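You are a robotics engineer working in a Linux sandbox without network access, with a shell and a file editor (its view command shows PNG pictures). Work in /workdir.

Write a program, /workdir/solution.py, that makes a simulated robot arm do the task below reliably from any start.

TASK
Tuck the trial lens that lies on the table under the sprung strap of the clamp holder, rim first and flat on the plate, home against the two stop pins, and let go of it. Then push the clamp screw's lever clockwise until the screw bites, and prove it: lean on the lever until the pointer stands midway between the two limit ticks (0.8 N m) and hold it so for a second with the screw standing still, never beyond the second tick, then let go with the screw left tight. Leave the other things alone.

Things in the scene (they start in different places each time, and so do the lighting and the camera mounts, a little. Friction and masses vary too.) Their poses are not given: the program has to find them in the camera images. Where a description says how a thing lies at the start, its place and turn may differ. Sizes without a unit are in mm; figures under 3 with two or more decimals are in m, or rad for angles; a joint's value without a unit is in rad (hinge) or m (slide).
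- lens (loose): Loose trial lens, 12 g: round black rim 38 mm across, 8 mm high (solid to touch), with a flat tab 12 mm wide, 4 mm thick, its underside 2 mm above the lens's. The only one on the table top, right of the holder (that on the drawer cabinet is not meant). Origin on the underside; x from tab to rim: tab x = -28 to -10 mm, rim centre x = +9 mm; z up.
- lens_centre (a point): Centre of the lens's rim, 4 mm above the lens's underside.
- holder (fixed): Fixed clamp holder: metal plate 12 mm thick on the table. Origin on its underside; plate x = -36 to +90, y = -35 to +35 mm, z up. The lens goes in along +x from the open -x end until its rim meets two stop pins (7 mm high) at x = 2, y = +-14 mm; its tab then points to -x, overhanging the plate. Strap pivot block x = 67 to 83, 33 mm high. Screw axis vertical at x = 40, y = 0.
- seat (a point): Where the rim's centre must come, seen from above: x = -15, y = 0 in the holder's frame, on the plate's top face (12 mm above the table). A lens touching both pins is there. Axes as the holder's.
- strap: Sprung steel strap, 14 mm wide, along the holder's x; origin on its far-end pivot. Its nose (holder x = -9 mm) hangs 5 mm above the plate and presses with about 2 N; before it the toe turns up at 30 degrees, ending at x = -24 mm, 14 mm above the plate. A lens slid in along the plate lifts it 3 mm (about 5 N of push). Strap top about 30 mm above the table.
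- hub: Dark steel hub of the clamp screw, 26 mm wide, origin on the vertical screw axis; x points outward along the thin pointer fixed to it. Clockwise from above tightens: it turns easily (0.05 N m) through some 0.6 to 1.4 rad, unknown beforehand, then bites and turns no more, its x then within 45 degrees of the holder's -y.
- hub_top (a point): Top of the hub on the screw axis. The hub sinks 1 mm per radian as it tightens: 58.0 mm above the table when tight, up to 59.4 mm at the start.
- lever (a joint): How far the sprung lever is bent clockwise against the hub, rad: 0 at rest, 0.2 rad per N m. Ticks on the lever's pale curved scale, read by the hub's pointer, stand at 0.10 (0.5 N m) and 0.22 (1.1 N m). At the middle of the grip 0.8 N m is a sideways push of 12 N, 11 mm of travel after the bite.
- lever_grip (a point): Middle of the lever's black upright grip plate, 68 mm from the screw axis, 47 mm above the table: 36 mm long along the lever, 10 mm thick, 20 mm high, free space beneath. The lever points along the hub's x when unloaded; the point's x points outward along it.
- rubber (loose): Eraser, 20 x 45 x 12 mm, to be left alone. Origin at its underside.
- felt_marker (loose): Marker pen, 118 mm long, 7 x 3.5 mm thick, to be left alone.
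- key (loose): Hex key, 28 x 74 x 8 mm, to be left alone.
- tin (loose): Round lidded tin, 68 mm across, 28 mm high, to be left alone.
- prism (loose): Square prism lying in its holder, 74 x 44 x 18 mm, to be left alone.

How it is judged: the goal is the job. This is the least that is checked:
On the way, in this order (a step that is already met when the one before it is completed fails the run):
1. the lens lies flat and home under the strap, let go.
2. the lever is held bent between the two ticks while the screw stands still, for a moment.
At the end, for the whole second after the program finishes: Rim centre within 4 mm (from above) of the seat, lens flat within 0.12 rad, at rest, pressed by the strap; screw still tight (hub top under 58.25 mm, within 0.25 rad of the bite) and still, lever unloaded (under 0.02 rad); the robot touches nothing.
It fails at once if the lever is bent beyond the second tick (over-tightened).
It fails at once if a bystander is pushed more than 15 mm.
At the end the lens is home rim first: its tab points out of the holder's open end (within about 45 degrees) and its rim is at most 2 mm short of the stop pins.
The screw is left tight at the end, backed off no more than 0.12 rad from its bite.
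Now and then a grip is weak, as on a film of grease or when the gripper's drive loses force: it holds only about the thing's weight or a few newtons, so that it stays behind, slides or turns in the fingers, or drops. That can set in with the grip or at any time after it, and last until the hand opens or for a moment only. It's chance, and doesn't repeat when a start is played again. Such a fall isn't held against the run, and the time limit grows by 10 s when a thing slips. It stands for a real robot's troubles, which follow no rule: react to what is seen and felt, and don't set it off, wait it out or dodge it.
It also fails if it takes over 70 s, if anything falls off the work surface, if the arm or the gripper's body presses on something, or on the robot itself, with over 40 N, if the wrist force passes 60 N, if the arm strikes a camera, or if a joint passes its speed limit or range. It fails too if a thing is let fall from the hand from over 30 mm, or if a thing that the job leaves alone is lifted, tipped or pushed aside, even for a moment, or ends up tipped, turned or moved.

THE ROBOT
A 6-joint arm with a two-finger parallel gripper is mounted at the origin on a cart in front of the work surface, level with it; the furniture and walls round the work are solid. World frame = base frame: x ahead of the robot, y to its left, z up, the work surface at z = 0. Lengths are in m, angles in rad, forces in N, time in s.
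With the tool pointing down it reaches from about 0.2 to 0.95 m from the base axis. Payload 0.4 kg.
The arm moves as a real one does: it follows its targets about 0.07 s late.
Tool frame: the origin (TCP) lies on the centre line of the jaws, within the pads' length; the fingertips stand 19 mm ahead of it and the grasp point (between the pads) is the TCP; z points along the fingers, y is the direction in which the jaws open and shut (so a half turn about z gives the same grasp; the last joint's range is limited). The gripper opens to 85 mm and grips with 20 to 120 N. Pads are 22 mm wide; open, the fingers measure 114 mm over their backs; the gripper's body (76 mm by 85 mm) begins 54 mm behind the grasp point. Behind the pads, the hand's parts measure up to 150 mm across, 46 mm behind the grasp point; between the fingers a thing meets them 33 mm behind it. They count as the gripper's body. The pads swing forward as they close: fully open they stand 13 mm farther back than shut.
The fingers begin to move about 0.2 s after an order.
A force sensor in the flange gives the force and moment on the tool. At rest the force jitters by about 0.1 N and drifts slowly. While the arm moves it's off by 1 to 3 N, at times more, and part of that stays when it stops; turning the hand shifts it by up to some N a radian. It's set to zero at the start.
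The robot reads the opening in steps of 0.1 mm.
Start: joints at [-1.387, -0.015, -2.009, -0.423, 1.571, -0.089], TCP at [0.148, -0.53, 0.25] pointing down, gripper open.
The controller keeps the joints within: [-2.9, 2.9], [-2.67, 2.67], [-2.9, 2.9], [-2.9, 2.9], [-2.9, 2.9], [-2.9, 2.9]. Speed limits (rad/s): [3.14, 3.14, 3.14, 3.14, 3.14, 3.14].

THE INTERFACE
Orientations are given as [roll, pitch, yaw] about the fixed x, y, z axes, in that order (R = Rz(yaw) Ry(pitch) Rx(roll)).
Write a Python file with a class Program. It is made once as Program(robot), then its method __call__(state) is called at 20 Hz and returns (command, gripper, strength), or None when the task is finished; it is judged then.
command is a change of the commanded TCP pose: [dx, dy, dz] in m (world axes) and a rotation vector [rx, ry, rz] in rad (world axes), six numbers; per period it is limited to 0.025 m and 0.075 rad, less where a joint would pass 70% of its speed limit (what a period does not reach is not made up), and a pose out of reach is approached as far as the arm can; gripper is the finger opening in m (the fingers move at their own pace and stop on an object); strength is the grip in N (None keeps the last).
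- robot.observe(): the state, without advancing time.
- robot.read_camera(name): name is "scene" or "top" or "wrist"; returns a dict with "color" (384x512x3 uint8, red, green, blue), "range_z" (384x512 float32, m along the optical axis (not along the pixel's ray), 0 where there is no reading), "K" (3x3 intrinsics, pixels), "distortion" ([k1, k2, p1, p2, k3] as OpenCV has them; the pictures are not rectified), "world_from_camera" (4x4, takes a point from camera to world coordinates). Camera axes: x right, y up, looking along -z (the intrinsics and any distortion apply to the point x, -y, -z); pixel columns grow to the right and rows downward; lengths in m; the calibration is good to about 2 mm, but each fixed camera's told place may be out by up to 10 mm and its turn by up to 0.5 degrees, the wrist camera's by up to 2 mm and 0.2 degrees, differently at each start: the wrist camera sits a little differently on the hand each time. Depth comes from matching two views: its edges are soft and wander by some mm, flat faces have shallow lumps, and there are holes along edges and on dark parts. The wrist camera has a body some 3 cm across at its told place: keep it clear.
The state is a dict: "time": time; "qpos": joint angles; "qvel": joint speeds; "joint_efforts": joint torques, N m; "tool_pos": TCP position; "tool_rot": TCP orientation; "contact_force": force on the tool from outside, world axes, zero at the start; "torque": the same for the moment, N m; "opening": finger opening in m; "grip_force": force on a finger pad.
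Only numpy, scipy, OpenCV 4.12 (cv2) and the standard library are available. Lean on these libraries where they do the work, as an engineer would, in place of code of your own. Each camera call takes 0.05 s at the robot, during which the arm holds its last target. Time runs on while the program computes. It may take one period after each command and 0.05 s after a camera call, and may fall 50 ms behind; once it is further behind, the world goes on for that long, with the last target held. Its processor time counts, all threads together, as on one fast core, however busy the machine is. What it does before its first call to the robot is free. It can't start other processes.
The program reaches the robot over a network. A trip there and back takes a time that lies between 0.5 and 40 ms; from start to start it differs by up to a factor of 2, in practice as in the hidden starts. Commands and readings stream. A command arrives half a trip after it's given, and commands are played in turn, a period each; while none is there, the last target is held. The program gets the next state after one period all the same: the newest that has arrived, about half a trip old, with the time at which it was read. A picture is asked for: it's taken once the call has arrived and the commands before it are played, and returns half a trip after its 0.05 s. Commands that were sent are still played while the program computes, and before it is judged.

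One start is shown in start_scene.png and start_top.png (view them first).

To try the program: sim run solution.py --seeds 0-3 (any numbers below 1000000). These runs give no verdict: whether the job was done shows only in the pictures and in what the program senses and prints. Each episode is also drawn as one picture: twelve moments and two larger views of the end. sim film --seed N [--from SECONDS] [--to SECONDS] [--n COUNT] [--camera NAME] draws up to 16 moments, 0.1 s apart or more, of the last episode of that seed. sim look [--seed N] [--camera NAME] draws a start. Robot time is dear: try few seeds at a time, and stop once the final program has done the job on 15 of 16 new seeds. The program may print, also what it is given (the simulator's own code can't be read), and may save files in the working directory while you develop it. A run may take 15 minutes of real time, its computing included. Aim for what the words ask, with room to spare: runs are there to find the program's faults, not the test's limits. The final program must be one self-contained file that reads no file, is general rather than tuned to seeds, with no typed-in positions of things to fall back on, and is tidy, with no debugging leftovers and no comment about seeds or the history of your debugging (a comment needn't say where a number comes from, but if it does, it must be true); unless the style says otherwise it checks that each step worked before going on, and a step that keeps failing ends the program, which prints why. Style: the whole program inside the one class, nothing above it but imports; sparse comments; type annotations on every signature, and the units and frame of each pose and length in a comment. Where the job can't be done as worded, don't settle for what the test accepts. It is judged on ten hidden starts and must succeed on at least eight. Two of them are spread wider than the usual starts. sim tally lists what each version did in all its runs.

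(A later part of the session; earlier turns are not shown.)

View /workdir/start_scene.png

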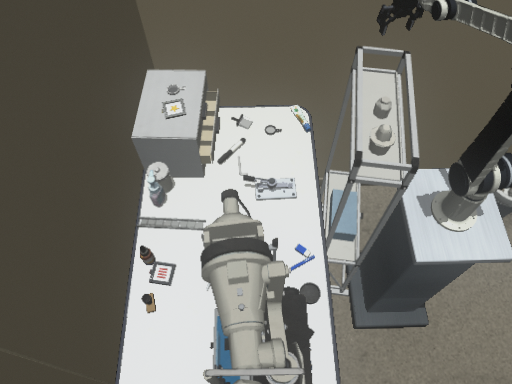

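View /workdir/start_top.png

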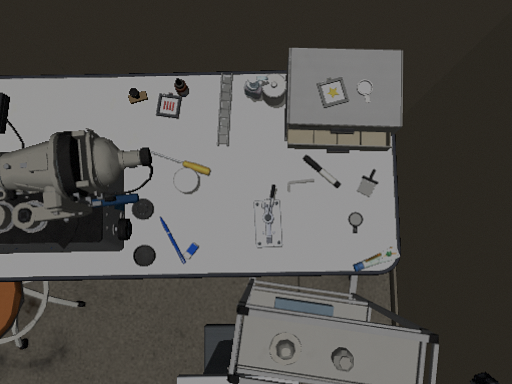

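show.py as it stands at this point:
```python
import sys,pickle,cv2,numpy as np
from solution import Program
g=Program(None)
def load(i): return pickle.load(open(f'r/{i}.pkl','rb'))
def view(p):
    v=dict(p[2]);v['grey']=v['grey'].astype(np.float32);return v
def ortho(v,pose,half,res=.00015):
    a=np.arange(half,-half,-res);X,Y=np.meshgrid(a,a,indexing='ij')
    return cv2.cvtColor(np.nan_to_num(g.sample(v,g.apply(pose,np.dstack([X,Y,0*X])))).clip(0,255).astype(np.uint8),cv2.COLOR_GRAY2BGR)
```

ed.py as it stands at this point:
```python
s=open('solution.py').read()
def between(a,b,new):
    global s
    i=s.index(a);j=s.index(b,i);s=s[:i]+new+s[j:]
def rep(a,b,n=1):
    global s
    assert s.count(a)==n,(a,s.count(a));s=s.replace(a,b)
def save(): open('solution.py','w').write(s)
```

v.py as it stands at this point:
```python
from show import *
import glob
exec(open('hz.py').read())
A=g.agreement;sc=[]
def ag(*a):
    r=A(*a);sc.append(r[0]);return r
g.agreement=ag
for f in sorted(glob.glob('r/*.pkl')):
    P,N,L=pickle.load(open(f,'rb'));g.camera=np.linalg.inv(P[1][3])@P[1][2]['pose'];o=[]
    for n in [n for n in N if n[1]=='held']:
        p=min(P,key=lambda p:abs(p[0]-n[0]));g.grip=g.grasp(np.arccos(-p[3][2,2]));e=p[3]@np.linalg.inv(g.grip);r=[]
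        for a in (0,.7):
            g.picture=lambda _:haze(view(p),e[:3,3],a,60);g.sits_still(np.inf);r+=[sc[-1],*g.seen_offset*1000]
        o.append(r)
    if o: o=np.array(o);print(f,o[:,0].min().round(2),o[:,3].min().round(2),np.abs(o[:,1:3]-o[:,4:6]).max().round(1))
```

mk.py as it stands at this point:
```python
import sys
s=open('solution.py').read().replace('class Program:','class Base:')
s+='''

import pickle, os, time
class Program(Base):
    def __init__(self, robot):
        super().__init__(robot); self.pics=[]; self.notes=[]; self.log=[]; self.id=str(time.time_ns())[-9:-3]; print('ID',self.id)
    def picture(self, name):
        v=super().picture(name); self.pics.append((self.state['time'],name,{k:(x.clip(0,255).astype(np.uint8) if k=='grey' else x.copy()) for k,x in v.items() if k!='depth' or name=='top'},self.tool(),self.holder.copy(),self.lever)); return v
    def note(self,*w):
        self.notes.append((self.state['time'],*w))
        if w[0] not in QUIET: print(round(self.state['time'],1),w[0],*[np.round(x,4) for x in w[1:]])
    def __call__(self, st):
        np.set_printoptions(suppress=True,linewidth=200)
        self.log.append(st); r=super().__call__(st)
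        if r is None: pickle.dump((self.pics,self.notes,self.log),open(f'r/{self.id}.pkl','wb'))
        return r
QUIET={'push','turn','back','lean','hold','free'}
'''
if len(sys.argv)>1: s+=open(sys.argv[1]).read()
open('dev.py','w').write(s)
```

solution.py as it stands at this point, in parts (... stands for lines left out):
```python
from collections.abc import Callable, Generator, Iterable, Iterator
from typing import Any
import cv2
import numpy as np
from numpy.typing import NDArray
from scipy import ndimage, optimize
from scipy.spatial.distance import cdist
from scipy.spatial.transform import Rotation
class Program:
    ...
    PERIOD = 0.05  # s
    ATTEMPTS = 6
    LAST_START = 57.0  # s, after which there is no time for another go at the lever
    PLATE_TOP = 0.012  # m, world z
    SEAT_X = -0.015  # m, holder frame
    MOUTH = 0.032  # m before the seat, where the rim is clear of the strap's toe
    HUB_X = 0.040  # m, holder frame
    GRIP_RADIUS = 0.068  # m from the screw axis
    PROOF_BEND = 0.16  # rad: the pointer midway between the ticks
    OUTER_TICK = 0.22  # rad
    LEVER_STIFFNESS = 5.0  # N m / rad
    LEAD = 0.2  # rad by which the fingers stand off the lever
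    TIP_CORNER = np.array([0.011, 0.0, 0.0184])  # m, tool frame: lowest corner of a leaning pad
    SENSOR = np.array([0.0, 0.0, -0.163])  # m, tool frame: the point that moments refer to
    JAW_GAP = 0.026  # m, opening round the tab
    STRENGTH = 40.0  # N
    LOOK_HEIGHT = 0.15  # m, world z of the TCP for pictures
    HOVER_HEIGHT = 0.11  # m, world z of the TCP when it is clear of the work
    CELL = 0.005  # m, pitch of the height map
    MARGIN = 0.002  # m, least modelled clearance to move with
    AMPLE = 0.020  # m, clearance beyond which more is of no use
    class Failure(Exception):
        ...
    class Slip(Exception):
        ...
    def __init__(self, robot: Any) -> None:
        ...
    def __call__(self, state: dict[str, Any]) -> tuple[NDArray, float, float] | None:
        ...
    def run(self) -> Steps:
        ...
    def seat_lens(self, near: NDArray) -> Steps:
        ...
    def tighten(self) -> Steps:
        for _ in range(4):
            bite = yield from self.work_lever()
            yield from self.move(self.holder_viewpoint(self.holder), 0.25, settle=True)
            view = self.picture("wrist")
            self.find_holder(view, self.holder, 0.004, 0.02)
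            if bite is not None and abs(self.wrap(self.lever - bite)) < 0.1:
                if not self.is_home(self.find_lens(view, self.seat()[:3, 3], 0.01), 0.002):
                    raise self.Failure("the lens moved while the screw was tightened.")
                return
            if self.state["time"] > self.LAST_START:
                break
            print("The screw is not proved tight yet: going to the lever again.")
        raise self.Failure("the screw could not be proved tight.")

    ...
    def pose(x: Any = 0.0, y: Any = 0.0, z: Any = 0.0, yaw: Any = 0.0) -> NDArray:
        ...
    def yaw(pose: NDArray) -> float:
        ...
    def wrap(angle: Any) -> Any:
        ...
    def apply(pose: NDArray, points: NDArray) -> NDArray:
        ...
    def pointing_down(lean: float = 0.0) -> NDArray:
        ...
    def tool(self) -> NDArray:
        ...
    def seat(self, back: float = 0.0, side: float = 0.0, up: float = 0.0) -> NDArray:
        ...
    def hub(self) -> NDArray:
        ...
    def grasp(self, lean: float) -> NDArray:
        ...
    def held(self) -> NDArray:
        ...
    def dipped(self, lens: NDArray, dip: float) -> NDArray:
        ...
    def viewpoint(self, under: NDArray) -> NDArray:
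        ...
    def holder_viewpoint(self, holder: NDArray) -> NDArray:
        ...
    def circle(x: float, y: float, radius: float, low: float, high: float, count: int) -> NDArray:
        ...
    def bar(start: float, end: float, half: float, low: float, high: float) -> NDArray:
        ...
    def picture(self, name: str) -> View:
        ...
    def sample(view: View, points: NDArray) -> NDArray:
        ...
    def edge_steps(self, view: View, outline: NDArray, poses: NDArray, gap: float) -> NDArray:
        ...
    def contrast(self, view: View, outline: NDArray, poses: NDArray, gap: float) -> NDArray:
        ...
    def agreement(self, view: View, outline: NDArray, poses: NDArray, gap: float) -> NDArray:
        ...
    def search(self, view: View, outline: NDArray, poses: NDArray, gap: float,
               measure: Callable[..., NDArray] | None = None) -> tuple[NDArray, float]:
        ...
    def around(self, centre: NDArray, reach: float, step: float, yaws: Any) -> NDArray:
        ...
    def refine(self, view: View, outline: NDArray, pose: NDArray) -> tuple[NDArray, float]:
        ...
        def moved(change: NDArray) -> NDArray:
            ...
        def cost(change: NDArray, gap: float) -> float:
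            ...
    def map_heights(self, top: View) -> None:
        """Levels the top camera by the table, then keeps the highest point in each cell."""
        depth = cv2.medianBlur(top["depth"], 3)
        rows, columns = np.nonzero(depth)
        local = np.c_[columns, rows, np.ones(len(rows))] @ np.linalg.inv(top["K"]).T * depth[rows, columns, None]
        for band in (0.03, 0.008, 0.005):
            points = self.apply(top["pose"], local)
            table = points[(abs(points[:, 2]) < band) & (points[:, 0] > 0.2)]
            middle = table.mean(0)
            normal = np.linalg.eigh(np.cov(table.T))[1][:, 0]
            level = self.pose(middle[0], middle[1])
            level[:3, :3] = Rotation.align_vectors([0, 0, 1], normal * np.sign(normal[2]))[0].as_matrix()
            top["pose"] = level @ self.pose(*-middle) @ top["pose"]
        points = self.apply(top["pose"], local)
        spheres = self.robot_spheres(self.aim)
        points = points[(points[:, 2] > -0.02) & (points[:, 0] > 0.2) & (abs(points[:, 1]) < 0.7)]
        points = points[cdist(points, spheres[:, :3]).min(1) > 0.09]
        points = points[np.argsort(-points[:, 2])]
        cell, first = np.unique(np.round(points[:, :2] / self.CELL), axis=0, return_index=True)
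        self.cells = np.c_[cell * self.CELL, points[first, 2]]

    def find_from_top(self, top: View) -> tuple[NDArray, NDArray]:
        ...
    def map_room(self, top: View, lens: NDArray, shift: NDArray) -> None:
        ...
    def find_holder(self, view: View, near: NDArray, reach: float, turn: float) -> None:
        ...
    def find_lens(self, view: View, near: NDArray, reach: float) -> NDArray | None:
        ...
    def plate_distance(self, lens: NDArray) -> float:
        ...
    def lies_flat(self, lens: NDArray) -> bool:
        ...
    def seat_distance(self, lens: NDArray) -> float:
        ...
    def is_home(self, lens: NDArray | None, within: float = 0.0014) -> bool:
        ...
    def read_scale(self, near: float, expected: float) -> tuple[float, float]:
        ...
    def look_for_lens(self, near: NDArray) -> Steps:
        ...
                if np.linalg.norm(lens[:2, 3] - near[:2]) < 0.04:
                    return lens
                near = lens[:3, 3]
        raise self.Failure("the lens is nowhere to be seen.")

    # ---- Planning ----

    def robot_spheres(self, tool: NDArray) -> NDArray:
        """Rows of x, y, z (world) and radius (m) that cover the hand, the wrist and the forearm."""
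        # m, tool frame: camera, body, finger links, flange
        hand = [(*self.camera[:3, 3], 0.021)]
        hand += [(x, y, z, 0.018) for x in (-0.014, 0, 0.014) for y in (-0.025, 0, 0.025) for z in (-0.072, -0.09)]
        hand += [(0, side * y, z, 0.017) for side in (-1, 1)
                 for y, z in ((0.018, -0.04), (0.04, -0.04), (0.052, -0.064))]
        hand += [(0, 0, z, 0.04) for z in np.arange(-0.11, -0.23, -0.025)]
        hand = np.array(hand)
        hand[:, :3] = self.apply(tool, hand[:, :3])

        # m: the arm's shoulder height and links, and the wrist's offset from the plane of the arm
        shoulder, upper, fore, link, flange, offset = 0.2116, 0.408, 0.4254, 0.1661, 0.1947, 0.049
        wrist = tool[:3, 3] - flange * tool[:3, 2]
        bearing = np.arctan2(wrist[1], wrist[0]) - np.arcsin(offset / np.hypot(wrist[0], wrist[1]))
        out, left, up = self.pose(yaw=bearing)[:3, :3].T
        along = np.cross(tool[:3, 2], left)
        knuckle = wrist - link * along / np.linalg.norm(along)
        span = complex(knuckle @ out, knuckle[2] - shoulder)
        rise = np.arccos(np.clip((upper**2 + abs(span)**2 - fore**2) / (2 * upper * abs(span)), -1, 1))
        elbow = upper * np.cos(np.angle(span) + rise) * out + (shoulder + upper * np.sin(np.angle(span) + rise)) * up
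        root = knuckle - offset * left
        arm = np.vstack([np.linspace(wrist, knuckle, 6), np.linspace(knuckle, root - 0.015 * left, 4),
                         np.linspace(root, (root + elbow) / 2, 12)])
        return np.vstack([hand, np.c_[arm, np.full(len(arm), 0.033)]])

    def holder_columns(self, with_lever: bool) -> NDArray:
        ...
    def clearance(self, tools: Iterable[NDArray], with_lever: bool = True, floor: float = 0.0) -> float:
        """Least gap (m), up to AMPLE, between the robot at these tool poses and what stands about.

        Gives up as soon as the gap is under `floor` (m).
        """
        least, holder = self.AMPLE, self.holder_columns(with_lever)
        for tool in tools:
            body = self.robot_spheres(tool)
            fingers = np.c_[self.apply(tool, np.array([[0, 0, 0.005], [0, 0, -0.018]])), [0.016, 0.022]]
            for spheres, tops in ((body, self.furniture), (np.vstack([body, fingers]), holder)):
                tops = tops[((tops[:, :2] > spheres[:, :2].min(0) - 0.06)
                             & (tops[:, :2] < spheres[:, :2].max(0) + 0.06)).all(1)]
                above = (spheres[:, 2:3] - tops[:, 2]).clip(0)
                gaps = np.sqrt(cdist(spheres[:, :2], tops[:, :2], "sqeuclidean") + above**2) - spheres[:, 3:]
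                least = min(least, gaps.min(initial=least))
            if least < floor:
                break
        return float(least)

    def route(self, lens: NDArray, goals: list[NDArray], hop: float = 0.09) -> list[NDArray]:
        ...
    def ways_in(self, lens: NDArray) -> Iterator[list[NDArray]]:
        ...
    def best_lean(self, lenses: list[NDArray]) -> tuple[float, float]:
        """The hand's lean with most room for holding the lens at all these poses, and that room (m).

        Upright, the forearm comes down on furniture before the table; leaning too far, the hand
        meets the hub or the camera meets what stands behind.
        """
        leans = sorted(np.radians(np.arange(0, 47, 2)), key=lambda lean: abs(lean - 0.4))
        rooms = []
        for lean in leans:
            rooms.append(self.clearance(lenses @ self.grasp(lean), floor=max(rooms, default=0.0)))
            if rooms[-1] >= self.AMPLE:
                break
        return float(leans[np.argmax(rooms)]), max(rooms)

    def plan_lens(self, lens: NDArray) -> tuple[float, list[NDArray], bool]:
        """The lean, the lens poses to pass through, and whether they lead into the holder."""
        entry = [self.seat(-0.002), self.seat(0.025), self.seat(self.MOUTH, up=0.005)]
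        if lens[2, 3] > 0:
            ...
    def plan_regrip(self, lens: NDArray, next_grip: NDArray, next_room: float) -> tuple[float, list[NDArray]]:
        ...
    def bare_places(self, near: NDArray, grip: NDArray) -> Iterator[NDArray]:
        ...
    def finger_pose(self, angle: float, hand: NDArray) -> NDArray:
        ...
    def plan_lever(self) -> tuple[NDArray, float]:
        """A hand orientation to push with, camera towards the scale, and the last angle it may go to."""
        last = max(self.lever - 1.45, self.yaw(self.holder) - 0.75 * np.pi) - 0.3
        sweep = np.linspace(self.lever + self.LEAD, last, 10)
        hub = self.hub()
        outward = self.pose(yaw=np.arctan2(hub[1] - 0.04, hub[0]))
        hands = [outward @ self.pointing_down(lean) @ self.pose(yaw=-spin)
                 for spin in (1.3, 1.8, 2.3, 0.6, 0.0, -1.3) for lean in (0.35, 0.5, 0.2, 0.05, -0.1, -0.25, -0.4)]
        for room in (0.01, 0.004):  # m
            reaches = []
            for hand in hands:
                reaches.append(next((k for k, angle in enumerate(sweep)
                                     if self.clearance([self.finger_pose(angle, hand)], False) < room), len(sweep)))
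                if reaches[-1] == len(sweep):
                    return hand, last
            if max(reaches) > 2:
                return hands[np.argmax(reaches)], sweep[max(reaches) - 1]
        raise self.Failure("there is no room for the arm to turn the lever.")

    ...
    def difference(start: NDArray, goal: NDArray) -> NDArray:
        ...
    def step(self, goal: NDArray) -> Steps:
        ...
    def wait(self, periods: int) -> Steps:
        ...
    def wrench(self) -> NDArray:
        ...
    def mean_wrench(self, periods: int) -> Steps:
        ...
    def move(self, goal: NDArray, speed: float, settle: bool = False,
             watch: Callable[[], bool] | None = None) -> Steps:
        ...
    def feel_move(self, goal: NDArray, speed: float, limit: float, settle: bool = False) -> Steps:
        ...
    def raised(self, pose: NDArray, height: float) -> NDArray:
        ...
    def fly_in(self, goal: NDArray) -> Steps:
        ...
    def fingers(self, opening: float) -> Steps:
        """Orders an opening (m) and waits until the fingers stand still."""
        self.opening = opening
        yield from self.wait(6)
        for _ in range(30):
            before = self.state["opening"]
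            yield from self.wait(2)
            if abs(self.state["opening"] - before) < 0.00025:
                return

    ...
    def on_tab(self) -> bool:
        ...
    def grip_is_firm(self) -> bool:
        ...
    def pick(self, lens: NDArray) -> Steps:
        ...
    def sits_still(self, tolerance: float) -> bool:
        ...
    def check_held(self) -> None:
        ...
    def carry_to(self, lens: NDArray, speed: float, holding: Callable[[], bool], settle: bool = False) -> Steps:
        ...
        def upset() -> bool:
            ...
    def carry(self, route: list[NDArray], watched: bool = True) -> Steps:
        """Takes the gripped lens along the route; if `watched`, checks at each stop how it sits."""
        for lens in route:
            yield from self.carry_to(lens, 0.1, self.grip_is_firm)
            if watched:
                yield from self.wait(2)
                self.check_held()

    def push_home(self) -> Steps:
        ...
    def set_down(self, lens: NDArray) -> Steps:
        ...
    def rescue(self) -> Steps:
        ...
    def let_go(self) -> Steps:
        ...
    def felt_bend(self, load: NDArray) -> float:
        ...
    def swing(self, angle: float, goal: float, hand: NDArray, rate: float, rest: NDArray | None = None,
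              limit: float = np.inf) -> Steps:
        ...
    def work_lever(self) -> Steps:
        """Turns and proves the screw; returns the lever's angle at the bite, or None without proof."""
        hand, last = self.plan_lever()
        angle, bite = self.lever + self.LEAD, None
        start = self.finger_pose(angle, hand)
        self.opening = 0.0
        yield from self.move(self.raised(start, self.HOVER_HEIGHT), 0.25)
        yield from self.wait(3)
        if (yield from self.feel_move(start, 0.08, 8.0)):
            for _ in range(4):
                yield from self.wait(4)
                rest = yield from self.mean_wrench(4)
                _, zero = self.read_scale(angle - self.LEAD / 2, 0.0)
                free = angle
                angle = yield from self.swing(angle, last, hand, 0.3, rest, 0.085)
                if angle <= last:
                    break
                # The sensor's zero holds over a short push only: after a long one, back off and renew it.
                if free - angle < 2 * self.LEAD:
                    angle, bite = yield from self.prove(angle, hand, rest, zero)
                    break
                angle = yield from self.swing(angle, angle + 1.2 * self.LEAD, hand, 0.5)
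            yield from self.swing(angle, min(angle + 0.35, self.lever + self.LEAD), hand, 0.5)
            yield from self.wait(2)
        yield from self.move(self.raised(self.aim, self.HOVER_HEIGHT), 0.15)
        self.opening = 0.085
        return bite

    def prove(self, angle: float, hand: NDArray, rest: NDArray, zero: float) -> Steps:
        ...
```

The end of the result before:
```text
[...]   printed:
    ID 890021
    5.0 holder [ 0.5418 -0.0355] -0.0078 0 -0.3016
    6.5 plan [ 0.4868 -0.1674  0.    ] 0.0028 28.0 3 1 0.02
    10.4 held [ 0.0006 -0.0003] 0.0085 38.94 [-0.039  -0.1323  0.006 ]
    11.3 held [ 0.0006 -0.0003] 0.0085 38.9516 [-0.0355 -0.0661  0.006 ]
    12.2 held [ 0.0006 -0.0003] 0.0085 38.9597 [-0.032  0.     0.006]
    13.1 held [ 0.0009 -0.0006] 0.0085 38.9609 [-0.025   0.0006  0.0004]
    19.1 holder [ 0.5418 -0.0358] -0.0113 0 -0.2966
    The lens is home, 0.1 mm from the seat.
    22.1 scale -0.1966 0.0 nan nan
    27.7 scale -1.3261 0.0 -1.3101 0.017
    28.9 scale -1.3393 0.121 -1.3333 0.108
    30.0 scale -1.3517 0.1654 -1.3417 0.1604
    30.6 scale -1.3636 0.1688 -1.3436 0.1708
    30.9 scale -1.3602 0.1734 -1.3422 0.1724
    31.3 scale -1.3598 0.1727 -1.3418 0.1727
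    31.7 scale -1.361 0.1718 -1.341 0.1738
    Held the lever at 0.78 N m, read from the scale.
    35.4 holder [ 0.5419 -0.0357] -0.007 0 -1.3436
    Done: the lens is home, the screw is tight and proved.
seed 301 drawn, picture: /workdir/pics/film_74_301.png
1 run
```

```bash
cd /workdir; md5sum solution.py; sim run solution.py --seeds 400-407 | grep -v drawn
```

```text
ac7d51ee2cdeec8ac43bbbe8bda3bbec  solution.py
seed 400: ran (57.13 s, 0.57 s of it while the program computed)
  peaks (forces smoothed over 0.04 s; joint_speed as a share of its limit): {'wrist_N': 15.97, 'joint_speed': 0.43}
  printed:
    The lens is home, 0.2 mm from the seat.
    The screw is not proved tight yet: going to the lever again.
    Held the lever at 0.79 N m, read from the scale.
    Done: the lens is home, the screw is tight and proved.
seed 401: ran (37.73 s, 0.55 s of it while the program computed)
  peaks (forces smoothed over 0.04 s; joint_speed as a share of its limit): {'wrist_N': 13.0, 'joint_speed': 0.46}
  printed:
    The lens is home, 0.1 mm from the seat.
    Held the lever at 0.79 N m, read from the scale.
    Done: the lens is home, the screw is tight and proved.
seed 402: ran (49.38 s, 0.78 s of it while the program computed)
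  peaks (forces smoothed over 0.04 s; joint_speed as a share of its limit): {'wrist_N': 14.48, 'joint_speed': 0.42}
  printed:
    The lens is home, 0.7 mm from the seat.
    Held the lever at 0.80 N m, read from the scale.
    Done: the lens is home, the screw is tight and proved.
seed 403: ran (39.88 s, 0.5 s of it while the program computed)
  peaks (forces smoothed over 0.04 s; joint_speed as a share of its limit): {'wrist_N': 15.28, 'joint_speed': 0.42}
  printed:
    The lens is home, 0.2 mm from the seat.
    Held the lever at 0.78 N m, read from the scale.
    Done: the lens is home, the screw is tight and proved.
seed 404: ran (36.13 s, 0.65 s of it while the program computed)
  peaks (forces smoothed over 0.04 s; joint_speed as a share of its limit): {'wrist_N': 13.65, 'joint_speed': 0.44}
  printed:
    The lens is home, 0.1 mm from the seat.
    Held the lever at 0.78 N m, read from the scale.
    Done: the lens is home, the screw is tight and proved.
seed 405: ran (36.77 s, 0.47 s of it while the program computed)
  peaks (forces smoothed over 0.04 s; joint_speed as a share of its limit): {'wrist_N': 15.53, 'joint_speed': 0.42}
  printed:
    The lens is home, 0.1 mm from the seat.
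    Held the lever at 0.79 N m, read from the scale.
    Done: the lens is home, the screw is tight and proved.
seed 406: ran (39.56 s, 0.41 s of it while the program computed)
  peaks (forces smoothed over 0.04 s; joint_speed as a share of its limit): {'wrist_N': 14.58, 'joint_speed': 0.46}
  printed:
    The lens is home, 0.8 mm from the seat.
    Held the lever at 0.78 N m, read from the scale.
    Done: the lens is home, the screw is tight and proved.
seed 407: ran (38.77 s, 0.5 s of it while the program computed)
  peaks (forces smoothed over 0.04 s; joint_speed as a share of its limit): {'wrist_N': 13.8, 'joint_speed': 0.46}
  printed:
    The lens is home, 0.2 mm from the seat.
    Held the lever at 0.78 N m, read from the scale.
    Done: the lens is home, the screw is tight and proved.
8 run
```

```bash
cd /workdir; sim run dev.py --seeds 400 | grep -v ' held '
```

```text
seed 400: ran (57.23 s, 0.62 s of it while the program computed)
  peaks (forces smoothed over 0.04 s; joint_speed as a share of its limit): {'wrist_N': 15.94, 'joint_speed': 0.43}
  printed:
    ID 206129
    5.0 holder [ 0.5865 -0.1182] -0.0531 0 -0.7676
    6.8 plan [ 0.5351 -0.3409  0.    ] -0.7968 22.0 4 1 0.02
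    20.7 holder [ 0.5868 -0.1183] -0.0523 0 -0.7686
    The lens is home, 0.1 mm from the seat.
    25.1 scale -0.6686 0.0 -0.7606 0.007
    26.5 scale -0.8433 0.0249 -0.9513 0.0059
    27.5 scale -0.943 -0.0013 -1.027 0.0157
    28.5 scale -1.0302 0.0177 -1.1262 0.0117
    29.6 scale -1.1246 0.0085 -1.2306 0.0125
    30.6 scale -1.2102 0.0158 -1.3142 0.0088
    31.6 scale -1.3089 0.0023 -1.3969 0.0063
    32.6 scale -1.3805 0.0199 -1.4785 0.0079
    33.7 scale -1.4367 0.033 -1.5267 0.027
    34.7 scale -1.4686 0.07 -1.5386 0.075
    35.7 scale -1.4798 0.1334 -1.5418 0.1254
    36.5 scale -1.5011 0.1527 -1.5431 0.1617
    36.9 scale -1.5007 0.1621 -1.5447 0.1601
    41.8 holder [ 0.5868 -0.1185] -0.0551 0 -1.5216
    The screw is not proved tight yet: going to the lever again.
    46.1 scale -1.4216 0.0 -1.5116 0.004
    47.5 scale -1.4768 0.0993 -1.5248 0.0793
    48.5 scale -1.4952 0.1323 -1.5332 0.1253
    49.3 scale -1.4935 0.1667 -1.5375 0.1567
    49.8 scale -1.4923 0.1651 -1.5343 0.1641
    50.1 scale -1.4962 0.1613 -1.5362 0.1623
    50.5 scale -1.4951 0.1631 -1.5351 0.1641
    50.9 scale -1.4965 0.163 -1.5365 0.162
    Held the lever at 0.79 N m, read from the scale.
    55.9 holder [ 0.5868 -0.1184] -0.0542 0 -1.5226
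    Done: the lens is home, the screw is tight and proved.
seed 400 drawn, picture: /workdir/pics/film_83_400.png
1 run
```

```bash
cd /workdir; python3 - <<'E'
from show import *
np.set_printoptions(suppress=True,linewidth=200)
P,N,L=load('206129')
for s in L:
    if 24.9<s['time']<26.5: print(round(s['time'],2),np.round(s['tool_pos']*1000,1),np.round(s['contact_force'],1),np.round(s['torque'],2),s['opening'])
from ed import *
between('            for _ in range(4):\n                yield from self.wait(4)','            yield from self.wait(2)\n        yield from self.move(self.raised(self.aim, self.HOVER','''            for _ in range(6):
                yield from self.wait(4)
                rest = yield from self.mean_wrench(4)
                _, zero = self.read_scale(angle - self.LEAD / 2, 0.0)
                free = angle
                angle = yield from self.swing(angle, last, hand, 0.3, rest, 0.085)
                if angle <= last:
                    break
                # A bite is a load that lasts. The sensor's zero holds over a short push only, so
                # after a long one the fingers back off for a new zero.
                if free - angle < 2 * self.LEAD and self.felt_bend((yield from self.mean_wrench(6)) - rest) > 0.065:
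                    angle, bite = yield from self.prove(angle, hand, rest, zero)
                    break
                angle = yield from self.swing(angle, min(angle + 1.2 * self.LEAD, first), hand, 0.5)
            yield from self.swing(angle, min(angle + 0.35, first), hand, 0.5)
''')
rep('''        angle, bite = self.lever + self.LEAD, None
''','''        first = self.lever + self.LEAD
        angle, bite = first, None
''')
save()
E
sed -n '/def work_lever/,$p' solution.py
```

```text
24.93 [ 692.  -142.    57.6] [-7.   4.  -0.2] [0.04 0.11 0.01] 0.0
24.98 [ 692.  -142.    57.6] [-7.2  4.1 -0.5] [0.05 0.12 0.04] 0.0
25.03 [ 692.  -142.    57.6] [-7.1  4.  -0.3] [0.04 0.1  0.02] 0.0
25.08 [ 692.  -142.    57.6] [-7.2  4.2 -0.8] [0.05 0.12 0.04] 0.0
25.13 [ 692.  -142.    57.6] [-7.1  3.9 -0.4] [0.04 0.11 0.03] 0.0
25.26 [ 692.  -142.    57.6] [-7.4  4.3 -0.7] [0.05 0.11 0.04] 0.0
25.31 [ 691.9 -142.    57.5] [-7.   4.3 -0.4] [0.04 0.11 0.03] 0.0
25.36 [ 691.5 -142.6   57.3] [-7.5  4.6 -0.8] [0.07 0.1  0.03] 0.0
25.41 [ 690.9 -143.9   57. ] [-7.3  4.  -0.8] [0.04 0.12 0.03] 0.0
25.46 [ 690.3 -145.2   56.6] [-7.5  4.1 -0. ] [0.04 0.1  0.03] 0.0
25.51 [ 689.7 -146.5   56.3] [-7.2  4.  -0.1] [0.04 0.1  0.03] 0.0
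25.56 [ 689.1 -147.7   56.1] [-7.4  4.3 -0.5] [0.04 0.11 0.03] 0.0
25.61 [ 688.6 -148.9   56.1] [-7.   4.4 -0.7] [0.04 0.12 0.03] 0.0
25.66 [ 688.1 -150.    56.3] [-7.2  4.2 -0.6] [0.04 0.12 0.04] 0.0
25.71 [ 687.7 -151.1   56.6] [-7.2  3.9 -0.3] [0.07 0.11 0.03] 0.0
25.76 [ 687.2 -151.8   56.8] [-6.9  5.2 -0.7] [0.18 0.09 0.05] -0.0
25.81 [ 686.7 -152.5   56.8] [-7.   5.1 -1.5] [0.23 0.08 0.03] -0.0
25.86 [ 686.1 -153.5   56.9] [-6.8  5.3 -1.2] [0.23 0.07 0.05] -0.0
25.91 [ 685.6 -154.5   57.1] [-6.7  5.1 -1.1] [0.24 0.09 0.04] -0.0
25.96 [ 685.  -155.5   57.3] [-6.8  6.4 -1. ] [0.26 0.1  0.06] -0.0
26.01 [ 684.5 -156.2   57.4] [-7.1  7.4 -1.2] [0.37 0.12 0.16] -0.0
26.06 [ 683.8 -156.7   57.4] [-7.   7.4 -1.4] [0.44 0.13 0.2 ] -0.0
26.11 [ 683.2 -158.    57.5] [-7.2  4.6 -0.7] [0.29 0.14 0.14] -0.0
26.16 [ 682.5 -158.6   57.5] [-7.3  7.4 -0.8] [0.49 0.15 0.23] -0.0
26.21 [ 681.9 -159.2   57.5] [-7.6  8.6  0. ] [0.59 0.15 0.33] 0.0
26.26 [ 681.2 -160.9   57.7] [-6.8  5.6 -0.4] [0.2  0.09 0.05] -0.0
26.31 [ 680.8 -162.5   58. ] [-6.8  4.9 -1. ] [0.22 0.08 0.05] -0.0
26.36 [ 680.7 -163.1   58.1] [-6.8  4.8 -0.7] [0.18 0.08 0.04] -0.0
26.41 [ 680.7 -163.1   58.1] [-6.9  5.5 -0.6] [0.23 0.07 0.05] -0.0
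26.46 [ 680.6 -163.2   58.1] [-6.7  5.5 -0.5] [0.22 0.09 0.05] -0.0
    def work_lever(self) -> Steps:
        """Turns and proves the screw; returns the lever's angle at the bite, or None without proof."""
        hand, last = self.plan_lever()
        first = self.lever + self.LEAD
        angle, bite = first, None
        start = self.finger_pose(angle, hand)
        self.opening = 0.0
        yield from self.move(self.raised(start, self.HOVER_HEIGHT), 0.25)
        yield from self.wait(3)
        if (yield from self.feel_move(start, 0.08, 8.0)):
            for _ in range(6):
                yield from self.wait(4)
                rest = yield from self.mean_wrench(4)
                _, zero = self.read_scale(angle - self.LEAD / 2, 0.0)
                free = angle
                angle = yield from self.swing(angle, last, hand, 0.3, rest, 0.085)
                if angle <= last:
                    break
                # A bite is a load that lasts. The sensor's zero holds over a short push only, so
                # after a long one the fingers back off for a new zero.
                if free - angle < 2 * self.LEAD and self.felt_bend((yield from self.mean_wrench(6)) - rest) > 0.065:
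                    angle, bite = yield from self.prove(angle, hand, rest, zero)
                    break
                angle = yield from self.swing(angle, min(angle + 1.2 * self.LEAD, first), hand, 0.5)
            yield from self.swing(angle, min(angle + 0.35, first), hand, 0.5)
            yield from self.wait(2)
        yield from self.move(self.raised(self.aim, self.HOVER_HEIGHT), 0.15)
        self.opening = 0.085
        return bite

    def prove(self, angle: float, hand: NDArray, rest: NDArray, zero: float) -> Steps:
        """Bends the lever to the proof mark and holds it; returns the fingers' and the bite's angles.

        `rest` and `zero` are the wrench and the scale's reading (rad) with the lever unloaded. Whenever
        the scale shows, it corrects the bend that is felt. Without proof the bite is None.
        """
        held_since, still_at, correction = None, np.nan, 0.0
        for _ in range(12):
            yield from self.wait(3)
            felt = self.felt_bend((yield from self.mean_wrench(3)) - rest)
            hub_angle = angle + 1.35 * felt  # the arm and the fingers give a little too
            pointer, reading = self.read_scale(hub_angle, felt + correction + np.nan_to_num(zero))
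            if abs(reading - zero - felt) < 0.04:
                correction = reading - zero - felt
            error = self.PROOF_BEND - felt - correction
            if abs(error) > (0.007 if held_since is None else 0.02):
                held_since = None
                goal = angle - np.clip(1.4 * error, -0.09, 0.09)
                angle = yield from self.swing(angle, goal, hand, 0.15, rest, 0.205 if error > 0 else np.inf)
            elif held_since is None or abs(pointer - still_at) > 0.02:
                held_since, still_at = self.state["time"], pointer
            elif self.state["time"] - held_since > 1.1:
                print(f"Held the lever at {(felt + correction) * self.LEVER_STIFFNESS:.2f} N m,",
                      "read from the scale." if correction else "by force alone: the scale is hidden.")
                return angle, hub_angle if np.isnan(pointer) else pointer
        return angle, None
```

```bash
cd /workdir; sim film --seed 400 --from 25.8 --to 26.3 --n 2 --camera scene; cat > v.py <<'E'
from show import *
from scipy.spatial.transform import Rotation as R
np.set_printoptions(suppress=True,linewidth=250,precision=3)
P,N,L=load('206129');top=view(P[0]);g.aim=P[0][3];g.camera=np.linalg.inv(P[1][3])@P[1][2]['pose']
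g.map_heights(top);h,l=g.find_from_top(top);g.find_holder(view(P[2]),h,.03,.25);sh=g.holder[:3,3]-h[:3,3];print(sh);g.map_room(top,l,sh)
s=min(L,key=lambda s:abs(s['time']-26.2));g.state=s;T=g.tool();print(T,g.clearance([T],False))
print(g.robot_spheres(T)[19:25])
F=g.furniture;xs=np.unique(F[:,0].round(4));ys=np.unique(F[:,1].round(4));xs=xs[(xs>.69)&(xs<.76)][::-1];ys=ys[(ys>-.2)&(ys<-.115)][::-1]
print('     ',(ys*1000).astype(int))
for x in xs: print(round(x,3),np.array([F[(abs(F[:,0]-x)<1e-3)&(abs(F[:,1]-y)<1e-3),2].max(initial=0)*1000 for y in ys]).astype(int))
X,Y=np.meshgrid(np.arange(.8,.64,-.00025),np.arange(-.08,-.3,-.00025),indexing='ij')
im=cv2.cvtColor(np.nan_to_num(g.sample(top,np.dstack([X-sh[0],Y-sh[1],0*X+.112]))).clip(0,255).astype(np.uint8),cv2.COLOR_GRAY2BGR)
for q in g.robot_spheres(T)[1:25]: cv2.circle(im,(int((-.08-q[1])/.00025),int((.8-q[0])/.00025)),int(q[3]/.00025),(0,0,255))
cv2.imwrite('v.png',im)
E
python3 v.py; cp pics/$(ls -t pics | head -1) w.png
```

View /workdir/v.png

View /workdir/w.png

```text
picture: /workdir/pics/part_6_400.png
[-0.007  0.004  0.   ]
[[-0.461  0.882  0.097  0.682]
 [ 0.885  0.465 -0.024 -0.159]
 [-0.066  0.075 -0.995  0.058]
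 [ 0.     0.     0.     1.   ]] 0.01130440817644645
[[ 0.662 -0.167  0.096  0.017]
 [ 0.643 -0.177  0.094  0.017]
 [ 0.63  -0.182  0.117  0.017]
 [ 0.694 -0.15   0.099  0.017]
 [ 0.713 -0.14   0.1    0.017]
 [ 0.722 -0.133  0.125  0.017]]
      [-116 -121 -126 -131 -136 -141 -146 -151 -156 -161 -166 -171 -176 -181 -186 -191 -196]
0.758 [ 0  0  0  0  0  0 85 82 80 78 78 75 71 76 76 76 76]
0.753 [ 0  0  0  0  0  0 84 87 88 83 82 81 80 76 80 78 77]
0.748 [ 0  0  0  0  0  0 84 99 99 96 94 89 89 89 88 85 84]
0.743 [  0   0   0   0   0   0  74  26  14  17 108 101 100 100 100  98  98]
0.738 [  0   0   0   0   0   0  69  92  49   0 108 106 107 106 103  98 103]
0.733 [  0   0   0   0   0   0   0   0   0   0 105 103   0  86 100  99 105]
0.728 [0 0 0 0 0 0 0 0 0 0 0 0 0 0 0 0 0]
0.723 [0 0 0 0 0 0 0 0 0 0 0 0 0 0 0 0 0]
0.718 [0 0 0 0 0 0 0 0 0 0 0 0 0 0 0 0 0]
0.713 [0 0 0 0 0 0 0 0 0 0 0 0 0 0 0 0 0]
0.708 [0 0 0 0 0 0 0 0 0 0 0 0 0 0 0 0 0]
0.703 [0 0 0 0 0 0 0 0 0 0 0 0 0 0 0 0 0]
0.698 [0 0 0 0 0 0 0 0 0 0 0 0 0 0 0 0 0]
0.693 [0 0 0 0 0 0 0 0 0 0 0 0 0 0 0 0 0]
```

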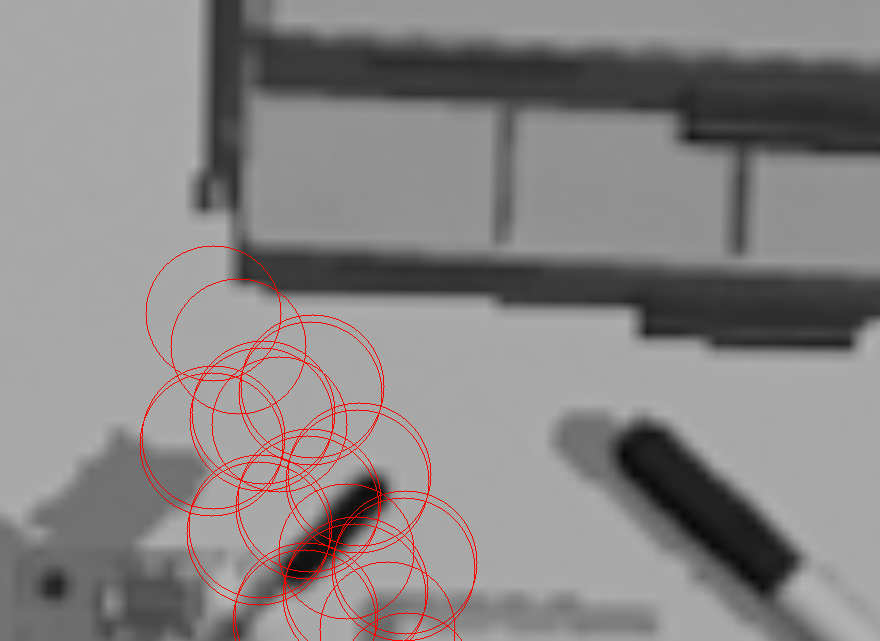

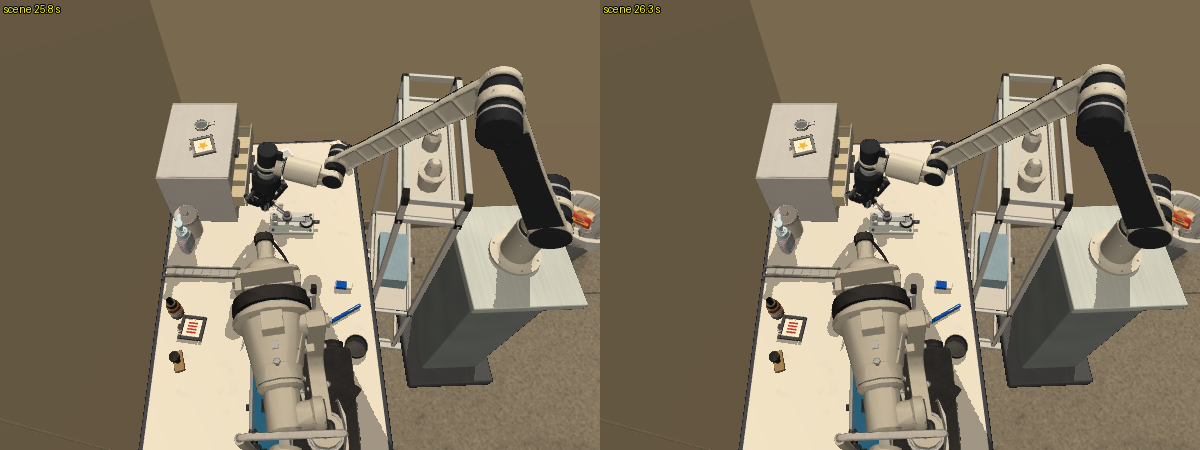

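```bash
cd /workdir; python3 - <<'E'
from ed import *
rep('''    def robot_spheres(self, tool: NDArray) -> NDArray:
        """Rows of x, y, z (world) and radius (m) that cover the hand, the wrist and the forearm."""''','''    def hand_spheres(self, tool: NDArray) -> NDArray:
        """Rows of x, y, z (world) and radius (m) that cover the hand behind the fingers."""''')
rep('''        hand[:, :3] = self.apply(tool, hand[:, :3])

''','''        return np.c_[self.apply(tool, hand[:, :3]), hand[:, 3]]

    def arm_spheres(self, tool: NDArray) -> NDArray:
        """Rows of x, y, z (world) and radius (m) that cover the wrist and the forearm's lower half."""
''')
rep('return np.vstack([hand, np.c_[arm, np.full(len(arm), 0.033)]])','return np.c_[arm, np.full(len(arm), 0.033)]')
rep('spheres = self.robot_spheres(self.aim)','spheres = np.vstack([self.hand_spheres(self.aim), self.arm_spheres(self.aim)])')
rep('''            body = self.robot_spheres(tool)
''','''            hand = self.hand_spheres(tool)
            body = np.vstack([hand + [0, 0, 0, self.DEPTH_BLUR], self.arm_spheres(tool)])
''')
rep('np.vstack([body, fingers]), holder','np.vstack([hand, fingers]), holder')
rep('''    AMPLE =''','''    DEPTH_BLUR = 0.008  # m kept clear round the hand, as the depth image rounds off thin corners
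    AMPLE =''')
rep('for room in (0.01, 0.004):','for room in (0.014, 0.008, self.MARGIN):')
rep('last, 10)','last, 14)')
rep('if max(reaches) > 2:','if max(reaches) > 3:')
save()
E
awk 'length>120' solution.py; OMP_NUM_THREADS=1 python3 stress.py; python3 mk.py hook.py;  sim run dev.py --seeds 400 | grep -v ' held '; sim run solution.py --seeds 17,20 | grep -v drawn
```

```text
[-0.006 -0.002  0.   ]
[ 0.581 -0.156  0.182 -0.77 ] [ 0.531 -0.278] 0.27 ['split 1.00']
[ 0.583 -0.141  0.131 -0.737] [ 0.535 -0.3  ] 0.48 ['split 0.25']
[ 0.517  0.054  0.07  -0.029] [ 0.559 -0.28 ] -0.15 ['split 0.70']
[ 0.596 -0.124  0.273  0.062] [ 0.528 -0.193] -0.17 ['split 1.45']
[ 0.549 -0.162 -0.175 -0.055] [ 0.568 -0.319] 0.63 ['split 1.60']
[ 0.581 -0.157 -0.064 -0.215] [ 0.578 -0.295] -0.14 ['split 1.30']
[ 0.603 -0.169 -0.075 -0.918] [ 0.582 -0.348] -0.6 ['split 0.55']
[ 0.587 -0.139  0.163 -0.055] [ 0.54  -0.353] -0.46 ['split 1.15']
[0.507 0.047 0.261 0.389] [ 0.468 -0.145] 0.61 ['split 0.40']
[ 0.569 -0.129  0.181 -0.58 ] [ 0.581 -0.267] -0.4 ['split 1.60']
[ 0.598 -0.118 -0.189 -0.513] [ 0.476 -0.191] -0.18 ['split 0.55']
[0.542 0.038 0.202 0.29 ] [ 0.638 -0.207] 0.0 ['split 0.25']
[ 0.595 -0.133  0.18   0.086] [ 0.506 -0.283] 0.64 ['split 1.45']
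[ 0.569 -0.152 -0.203  0.05 ] [ 0.594 -0.312] 0.46 ['split 1.15']
[ 0.576 -0.093 -0.089 -0.845] [ 0.545 -0.331] 0.06 ['split 1.15']
[ 0.579 -0.116  0.169 -0.101] [ 0.612 -0.256] -0.07 ['split 1.45']
[ 0.594 -0.075 -0.261 -0.747] [ 0.515 -0.349] -0.55 ['split 1.15']
[0.544 0.058 0.216 0.399] [ 0.641 -0.186] -0.27 ['there is no room for the arm to turn the lever.']
[ 0.596 -0.116 -0.054 -0.615] [ 0.47  -0.198] 0.18 ['split 0.55']
[ 0.493 -0.031 -0.22  -0.773] [ 0.592 -0.145] 0.19 ['there is no room for the arm to move the lens to a better place.']
[0.548 0.031 0.223 0.385] [ 0.523 -0.238] 0.69 ['split 0.40']
[0.51  0.046 0.037 0.26 ] [ 0.636 -0.126] -0.0 ['split 0.85']
28 5.0500192279999965
seed 400: ran (49.79 s, 0.47 s of it while the program computed)
  peaks (forces smoothed over 0.04 s; joint_speed as a share of its limit): {'wrist_N': 14.87, 'joint_speed': 0.43}
  printed:
    ID 020272
    4.9 holder [ 0.5865 -0.1182] -0.0529 0 -0.7676
    6.7 plan [ 0.535 -0.341  0.   ] -0.8018 22.0 4 1 0.02
    20.5 holder [ 0.5868 -0.1183] -0.0527 0 -0.7686
    The lens is home, 0.1 mm from the seat.
    25.0 scale -0.6686 0.0 -0.7586 0.0
    31.4 holder [ 0.5868 -0.1184] -0.0518 0 -1.1596
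    The screw is not proved tight yet: going to the lever again.
    35.7 scale -1.0596 0.0 -1.1536 -0.004
    38.8 scale -1.4323 0.0 -1.5283 -0.008
    40.2 scale -1.4231 0.1024 -1.5391 0.0774
    41.3 scale -1.4496 0.1244 -1.5416 0.1324
    41.8 scale -1.4556 0.1483 -1.5436 0.1433
    42.3 scale -1.4627 0.147 -1.5447 0.15
    42.7 scale -1.4628 0.15 -1.5448 0.15
    43.1 scale -1.4635 0.1495 -1.5455 0.1495
    43.5 scale -1.463 0.1499 -1.545 0.1499
    Held the lever at 0.79 N m, read from the scale.
    48.3 holder [ 0.5869 -0.1184] -0.0539 0 -1.5226
    Done: the lens is home, the screw is tight and proved.
seed 400 drawn, picture: /workdir/pics/film_84_400.png
1 run
seed 17: ran (51.83 s, 1.29 s of it while the program computed)
  peaks (forces smoothed over 0.04 s; joint_speed as a share of its limit): {'wrist_N': 16.96, 'joint_speed': 0.48}
  printed:
    The lens is home, 0.2 mm from the seat.
    Held the lever at 0.76 N m, read from the scale.
    Done: the lens is home, the screw is tight and proved.
seed 20: ran (37.2 s, 0.26 s of it while the program computed)
  peaks (forces smoothed over 0.04 s; joint_speed as a share of its limit): {'wrist_N': 11.61, 'joint_speed': 0.53}
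  printed:
    The lens is home, 0.1 mm from the seat.
    The screw is not proved tight yet: going to the lever again.
    Held the lever at 0.78 N m, by force alone: the scale is hidden.
    Done: the lens is home, the screw is tight and proved.
2 run
```

```bash
cd /workdir; python3 - <<'E'
from ed import *
between('        for room in (0.014, 0.008, self.MARGIN):','        raise self.Failure("there is no room for the arm to turn','''        rooms = []
        for hand in hands:
            rooms.append([self.clearance([self.finger_pose(angle, hand)], with_lever=False) for angle in sweep])
            if min(rooms[-1]) > 0.014:
                return hand, last
        # In a tight spot, take the orientation that gets furthest; the rest of the turn is planned anew.
        for room in (0.008, self.MARGIN):  # m
            reach = np.cumprod(np.array(rooms) > room, axis=1).sum(1)
            if reach.max() > 3:
                return hands[reach.argmax()], sweep[reach.max() - 1]
''')
rep('''        hands = [outward @ self.pointing_down(lean) @ self.pose(yaw=-spin)
''','''        # rad: spin about the tool's axis and lean away from the base, best first
        hands = [outward @ self.pointing_down(lean) @ self.pose(yaw=-spin)
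''')
save()
E
awk 'length>120' solution.py; OMP_NUM_THREADS=1 python3 stress.py; md5sum solution.py; sim run solution.py --seeds 500-507 | grep -v drawn
```

```text
[-0.006 -0.002  0.   ]
[ 0.581 -0.156  0.182 -0.77 ] [ 0.531 -0.278] 0.27 ['split 1.00']
[ 0.583 -0.141  0.131 -0.737] [ 0.535 -0.3  ] 0.48 ['split 1.00']
[ 0.596 -0.124  0.273  0.062] [ 0.528 -0.193] -0.17 ['split 1.60']
[ 0.581 -0.157 -0.064 -0.215] [ 0.578 -0.295] -0.14 ['split 1.45']
[ 0.603 -0.169 -0.075 -0.918] [ 0.582 -0.348] -0.6 ['split 0.55']
[0.507 0.047 0.261 0.389] [ 0.468 -0.145] 0.61 ['split 0.55']
[ 0.598 -0.118 -0.189 -0.513] [ 0.476 -0.191] -0.18 ['split 0.70']
[0.542 0.038 0.202 0.29 ] [ 0.638 -0.207] 0.0 ['split 0.25']
[ 0.595 -0.133  0.18   0.086] [ 0.506 -0.283] 0.64 ['split 1.60']
[ 0.594 -0.075 -0.261 -0.747] [ 0.515 -0.349] -0.55 ['split 1.30']
[0.544 0.058 0.216 0.399] [ 0.641 -0.186] -0.27 ['there is no room for the arm to turn the lever.']
[ 0.596 -0.116 -0.054 -0.615] [ 0.47  -0.198] 0.18 ['split 0.70']
[ 0.493 -0.031 -0.22  -0.773] [ 0.592 -0.145] 0.19 ['there is no room for the arm to move the lens to a better place.']
[0.548 0.031 0.223 0.385] [ 0.523 -0.238] 0.69 ['split 0.40']
28 6.019794885000003
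e0d6e5ae437db7109ac2ef08608324dd  solution.py
seed 500: ran (39.28 s, 0.5 s of it while the program computed)
  peaks (forces smoothed over 0.04 s; joint_speed as a share of its limit): {'wrist_N': 14.86, 'joint_speed': 0.46}
  printed:
    The lens is home, 0.1 mm from the seat.
    Held the lever at 0.81 N m, read from the scale.
    Done: the lens is home, the screw is tight and proved.
seed 501: ran (38.63 s, 0.52 s of it while the program computed)
  peaks (forces smoothed over 0.04 s; joint_speed as a share of its limit): {'wrist_N': 14.84, 'joint_speed': 0.46}
  printed:
    The lens is home, 0.2 mm from the seat.
    Held the lever at 0.79 N m, read from the scale.
    Done: the lens is home, the screw is tight and proved.
seed 502: ran (39.53 s, 0.71 s of it while the program computed)
  peaks (forces smoothed over 0.04 s; joint_speed as a share of its limit): {'wrist_N': 14.34, 'joint_speed': 0.46}
  printed:
    The lens is home, 0.3 mm from the seat.
    Held the lever at 0.77 N m, read from the scale.
    Done: the lens is home, the screw is tight and proved.
seed 503: ran (36.66 s, 0.36 s of it while the program computed)
  peaks (forces smoothed over 0.04 s; joint_speed as a share of its limit): {'wrist_N': 14.39, 'joint_speed': 0.46}
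  printed:
    The lens is home, 0.1 mm from the seat.
    Held the lever at 0.78 N m, read from the scale.
    Done: the lens is home, the screw is tight and proved.
seed 504: ran (42.97 s, 0.49 s of it while the program computed)
  peaks (forces smoothed over 0.04 s; joint_speed as a share of its limit): {'wrist_N': 14.22, 'joint_speed': 0.42}
  printed:
    Trying again: the grip gave way or the lens met something.
    The lens is home, 0.2 mm from the seat.
    Held the lever at 0.79 N m, read from the scale.
    Done: the lens is home, the screw is tight and proved.
seed 505: ran (42.88 s, 0.68 s of it while the program computed)
  peaks (forces smoothed over 0.04 s; joint_speed as a share of its limit): {'wrist_N': 14.11, 'joint_speed': 0.46}
  printed:
    The lens is home, 0.2 mm from the seat.
    Held the lever at 0.80 N m, read from the scale.
    Done: the lens is home, the screw is tight and proved.
seed 506: ran (9.0 s, 1.83 s of it while the program computed)
  peaks (forces smoothed over 0.04 s; joint_speed as a share of its limit): {'wrist_N': 1.77, 'joint_speed': 0.34}
  printed:
    Stopped: there is no room for the arm to move the lens to a better place.
seed 507: ran (40.03 s, 0.92 s of it while the program computed)
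  peaks (forces smoothed over 0.04 s; joint_speed as a share of its limit): {'wrist_N': 13.57, 'joint_speed': 0.44}
  printed:
    The lens is home, 0.1 mm from the seat.
    Held the lever at 0.80 N m, read from the scale.
    Done: the lens is home, the screw is tight and proved.
8 run
```

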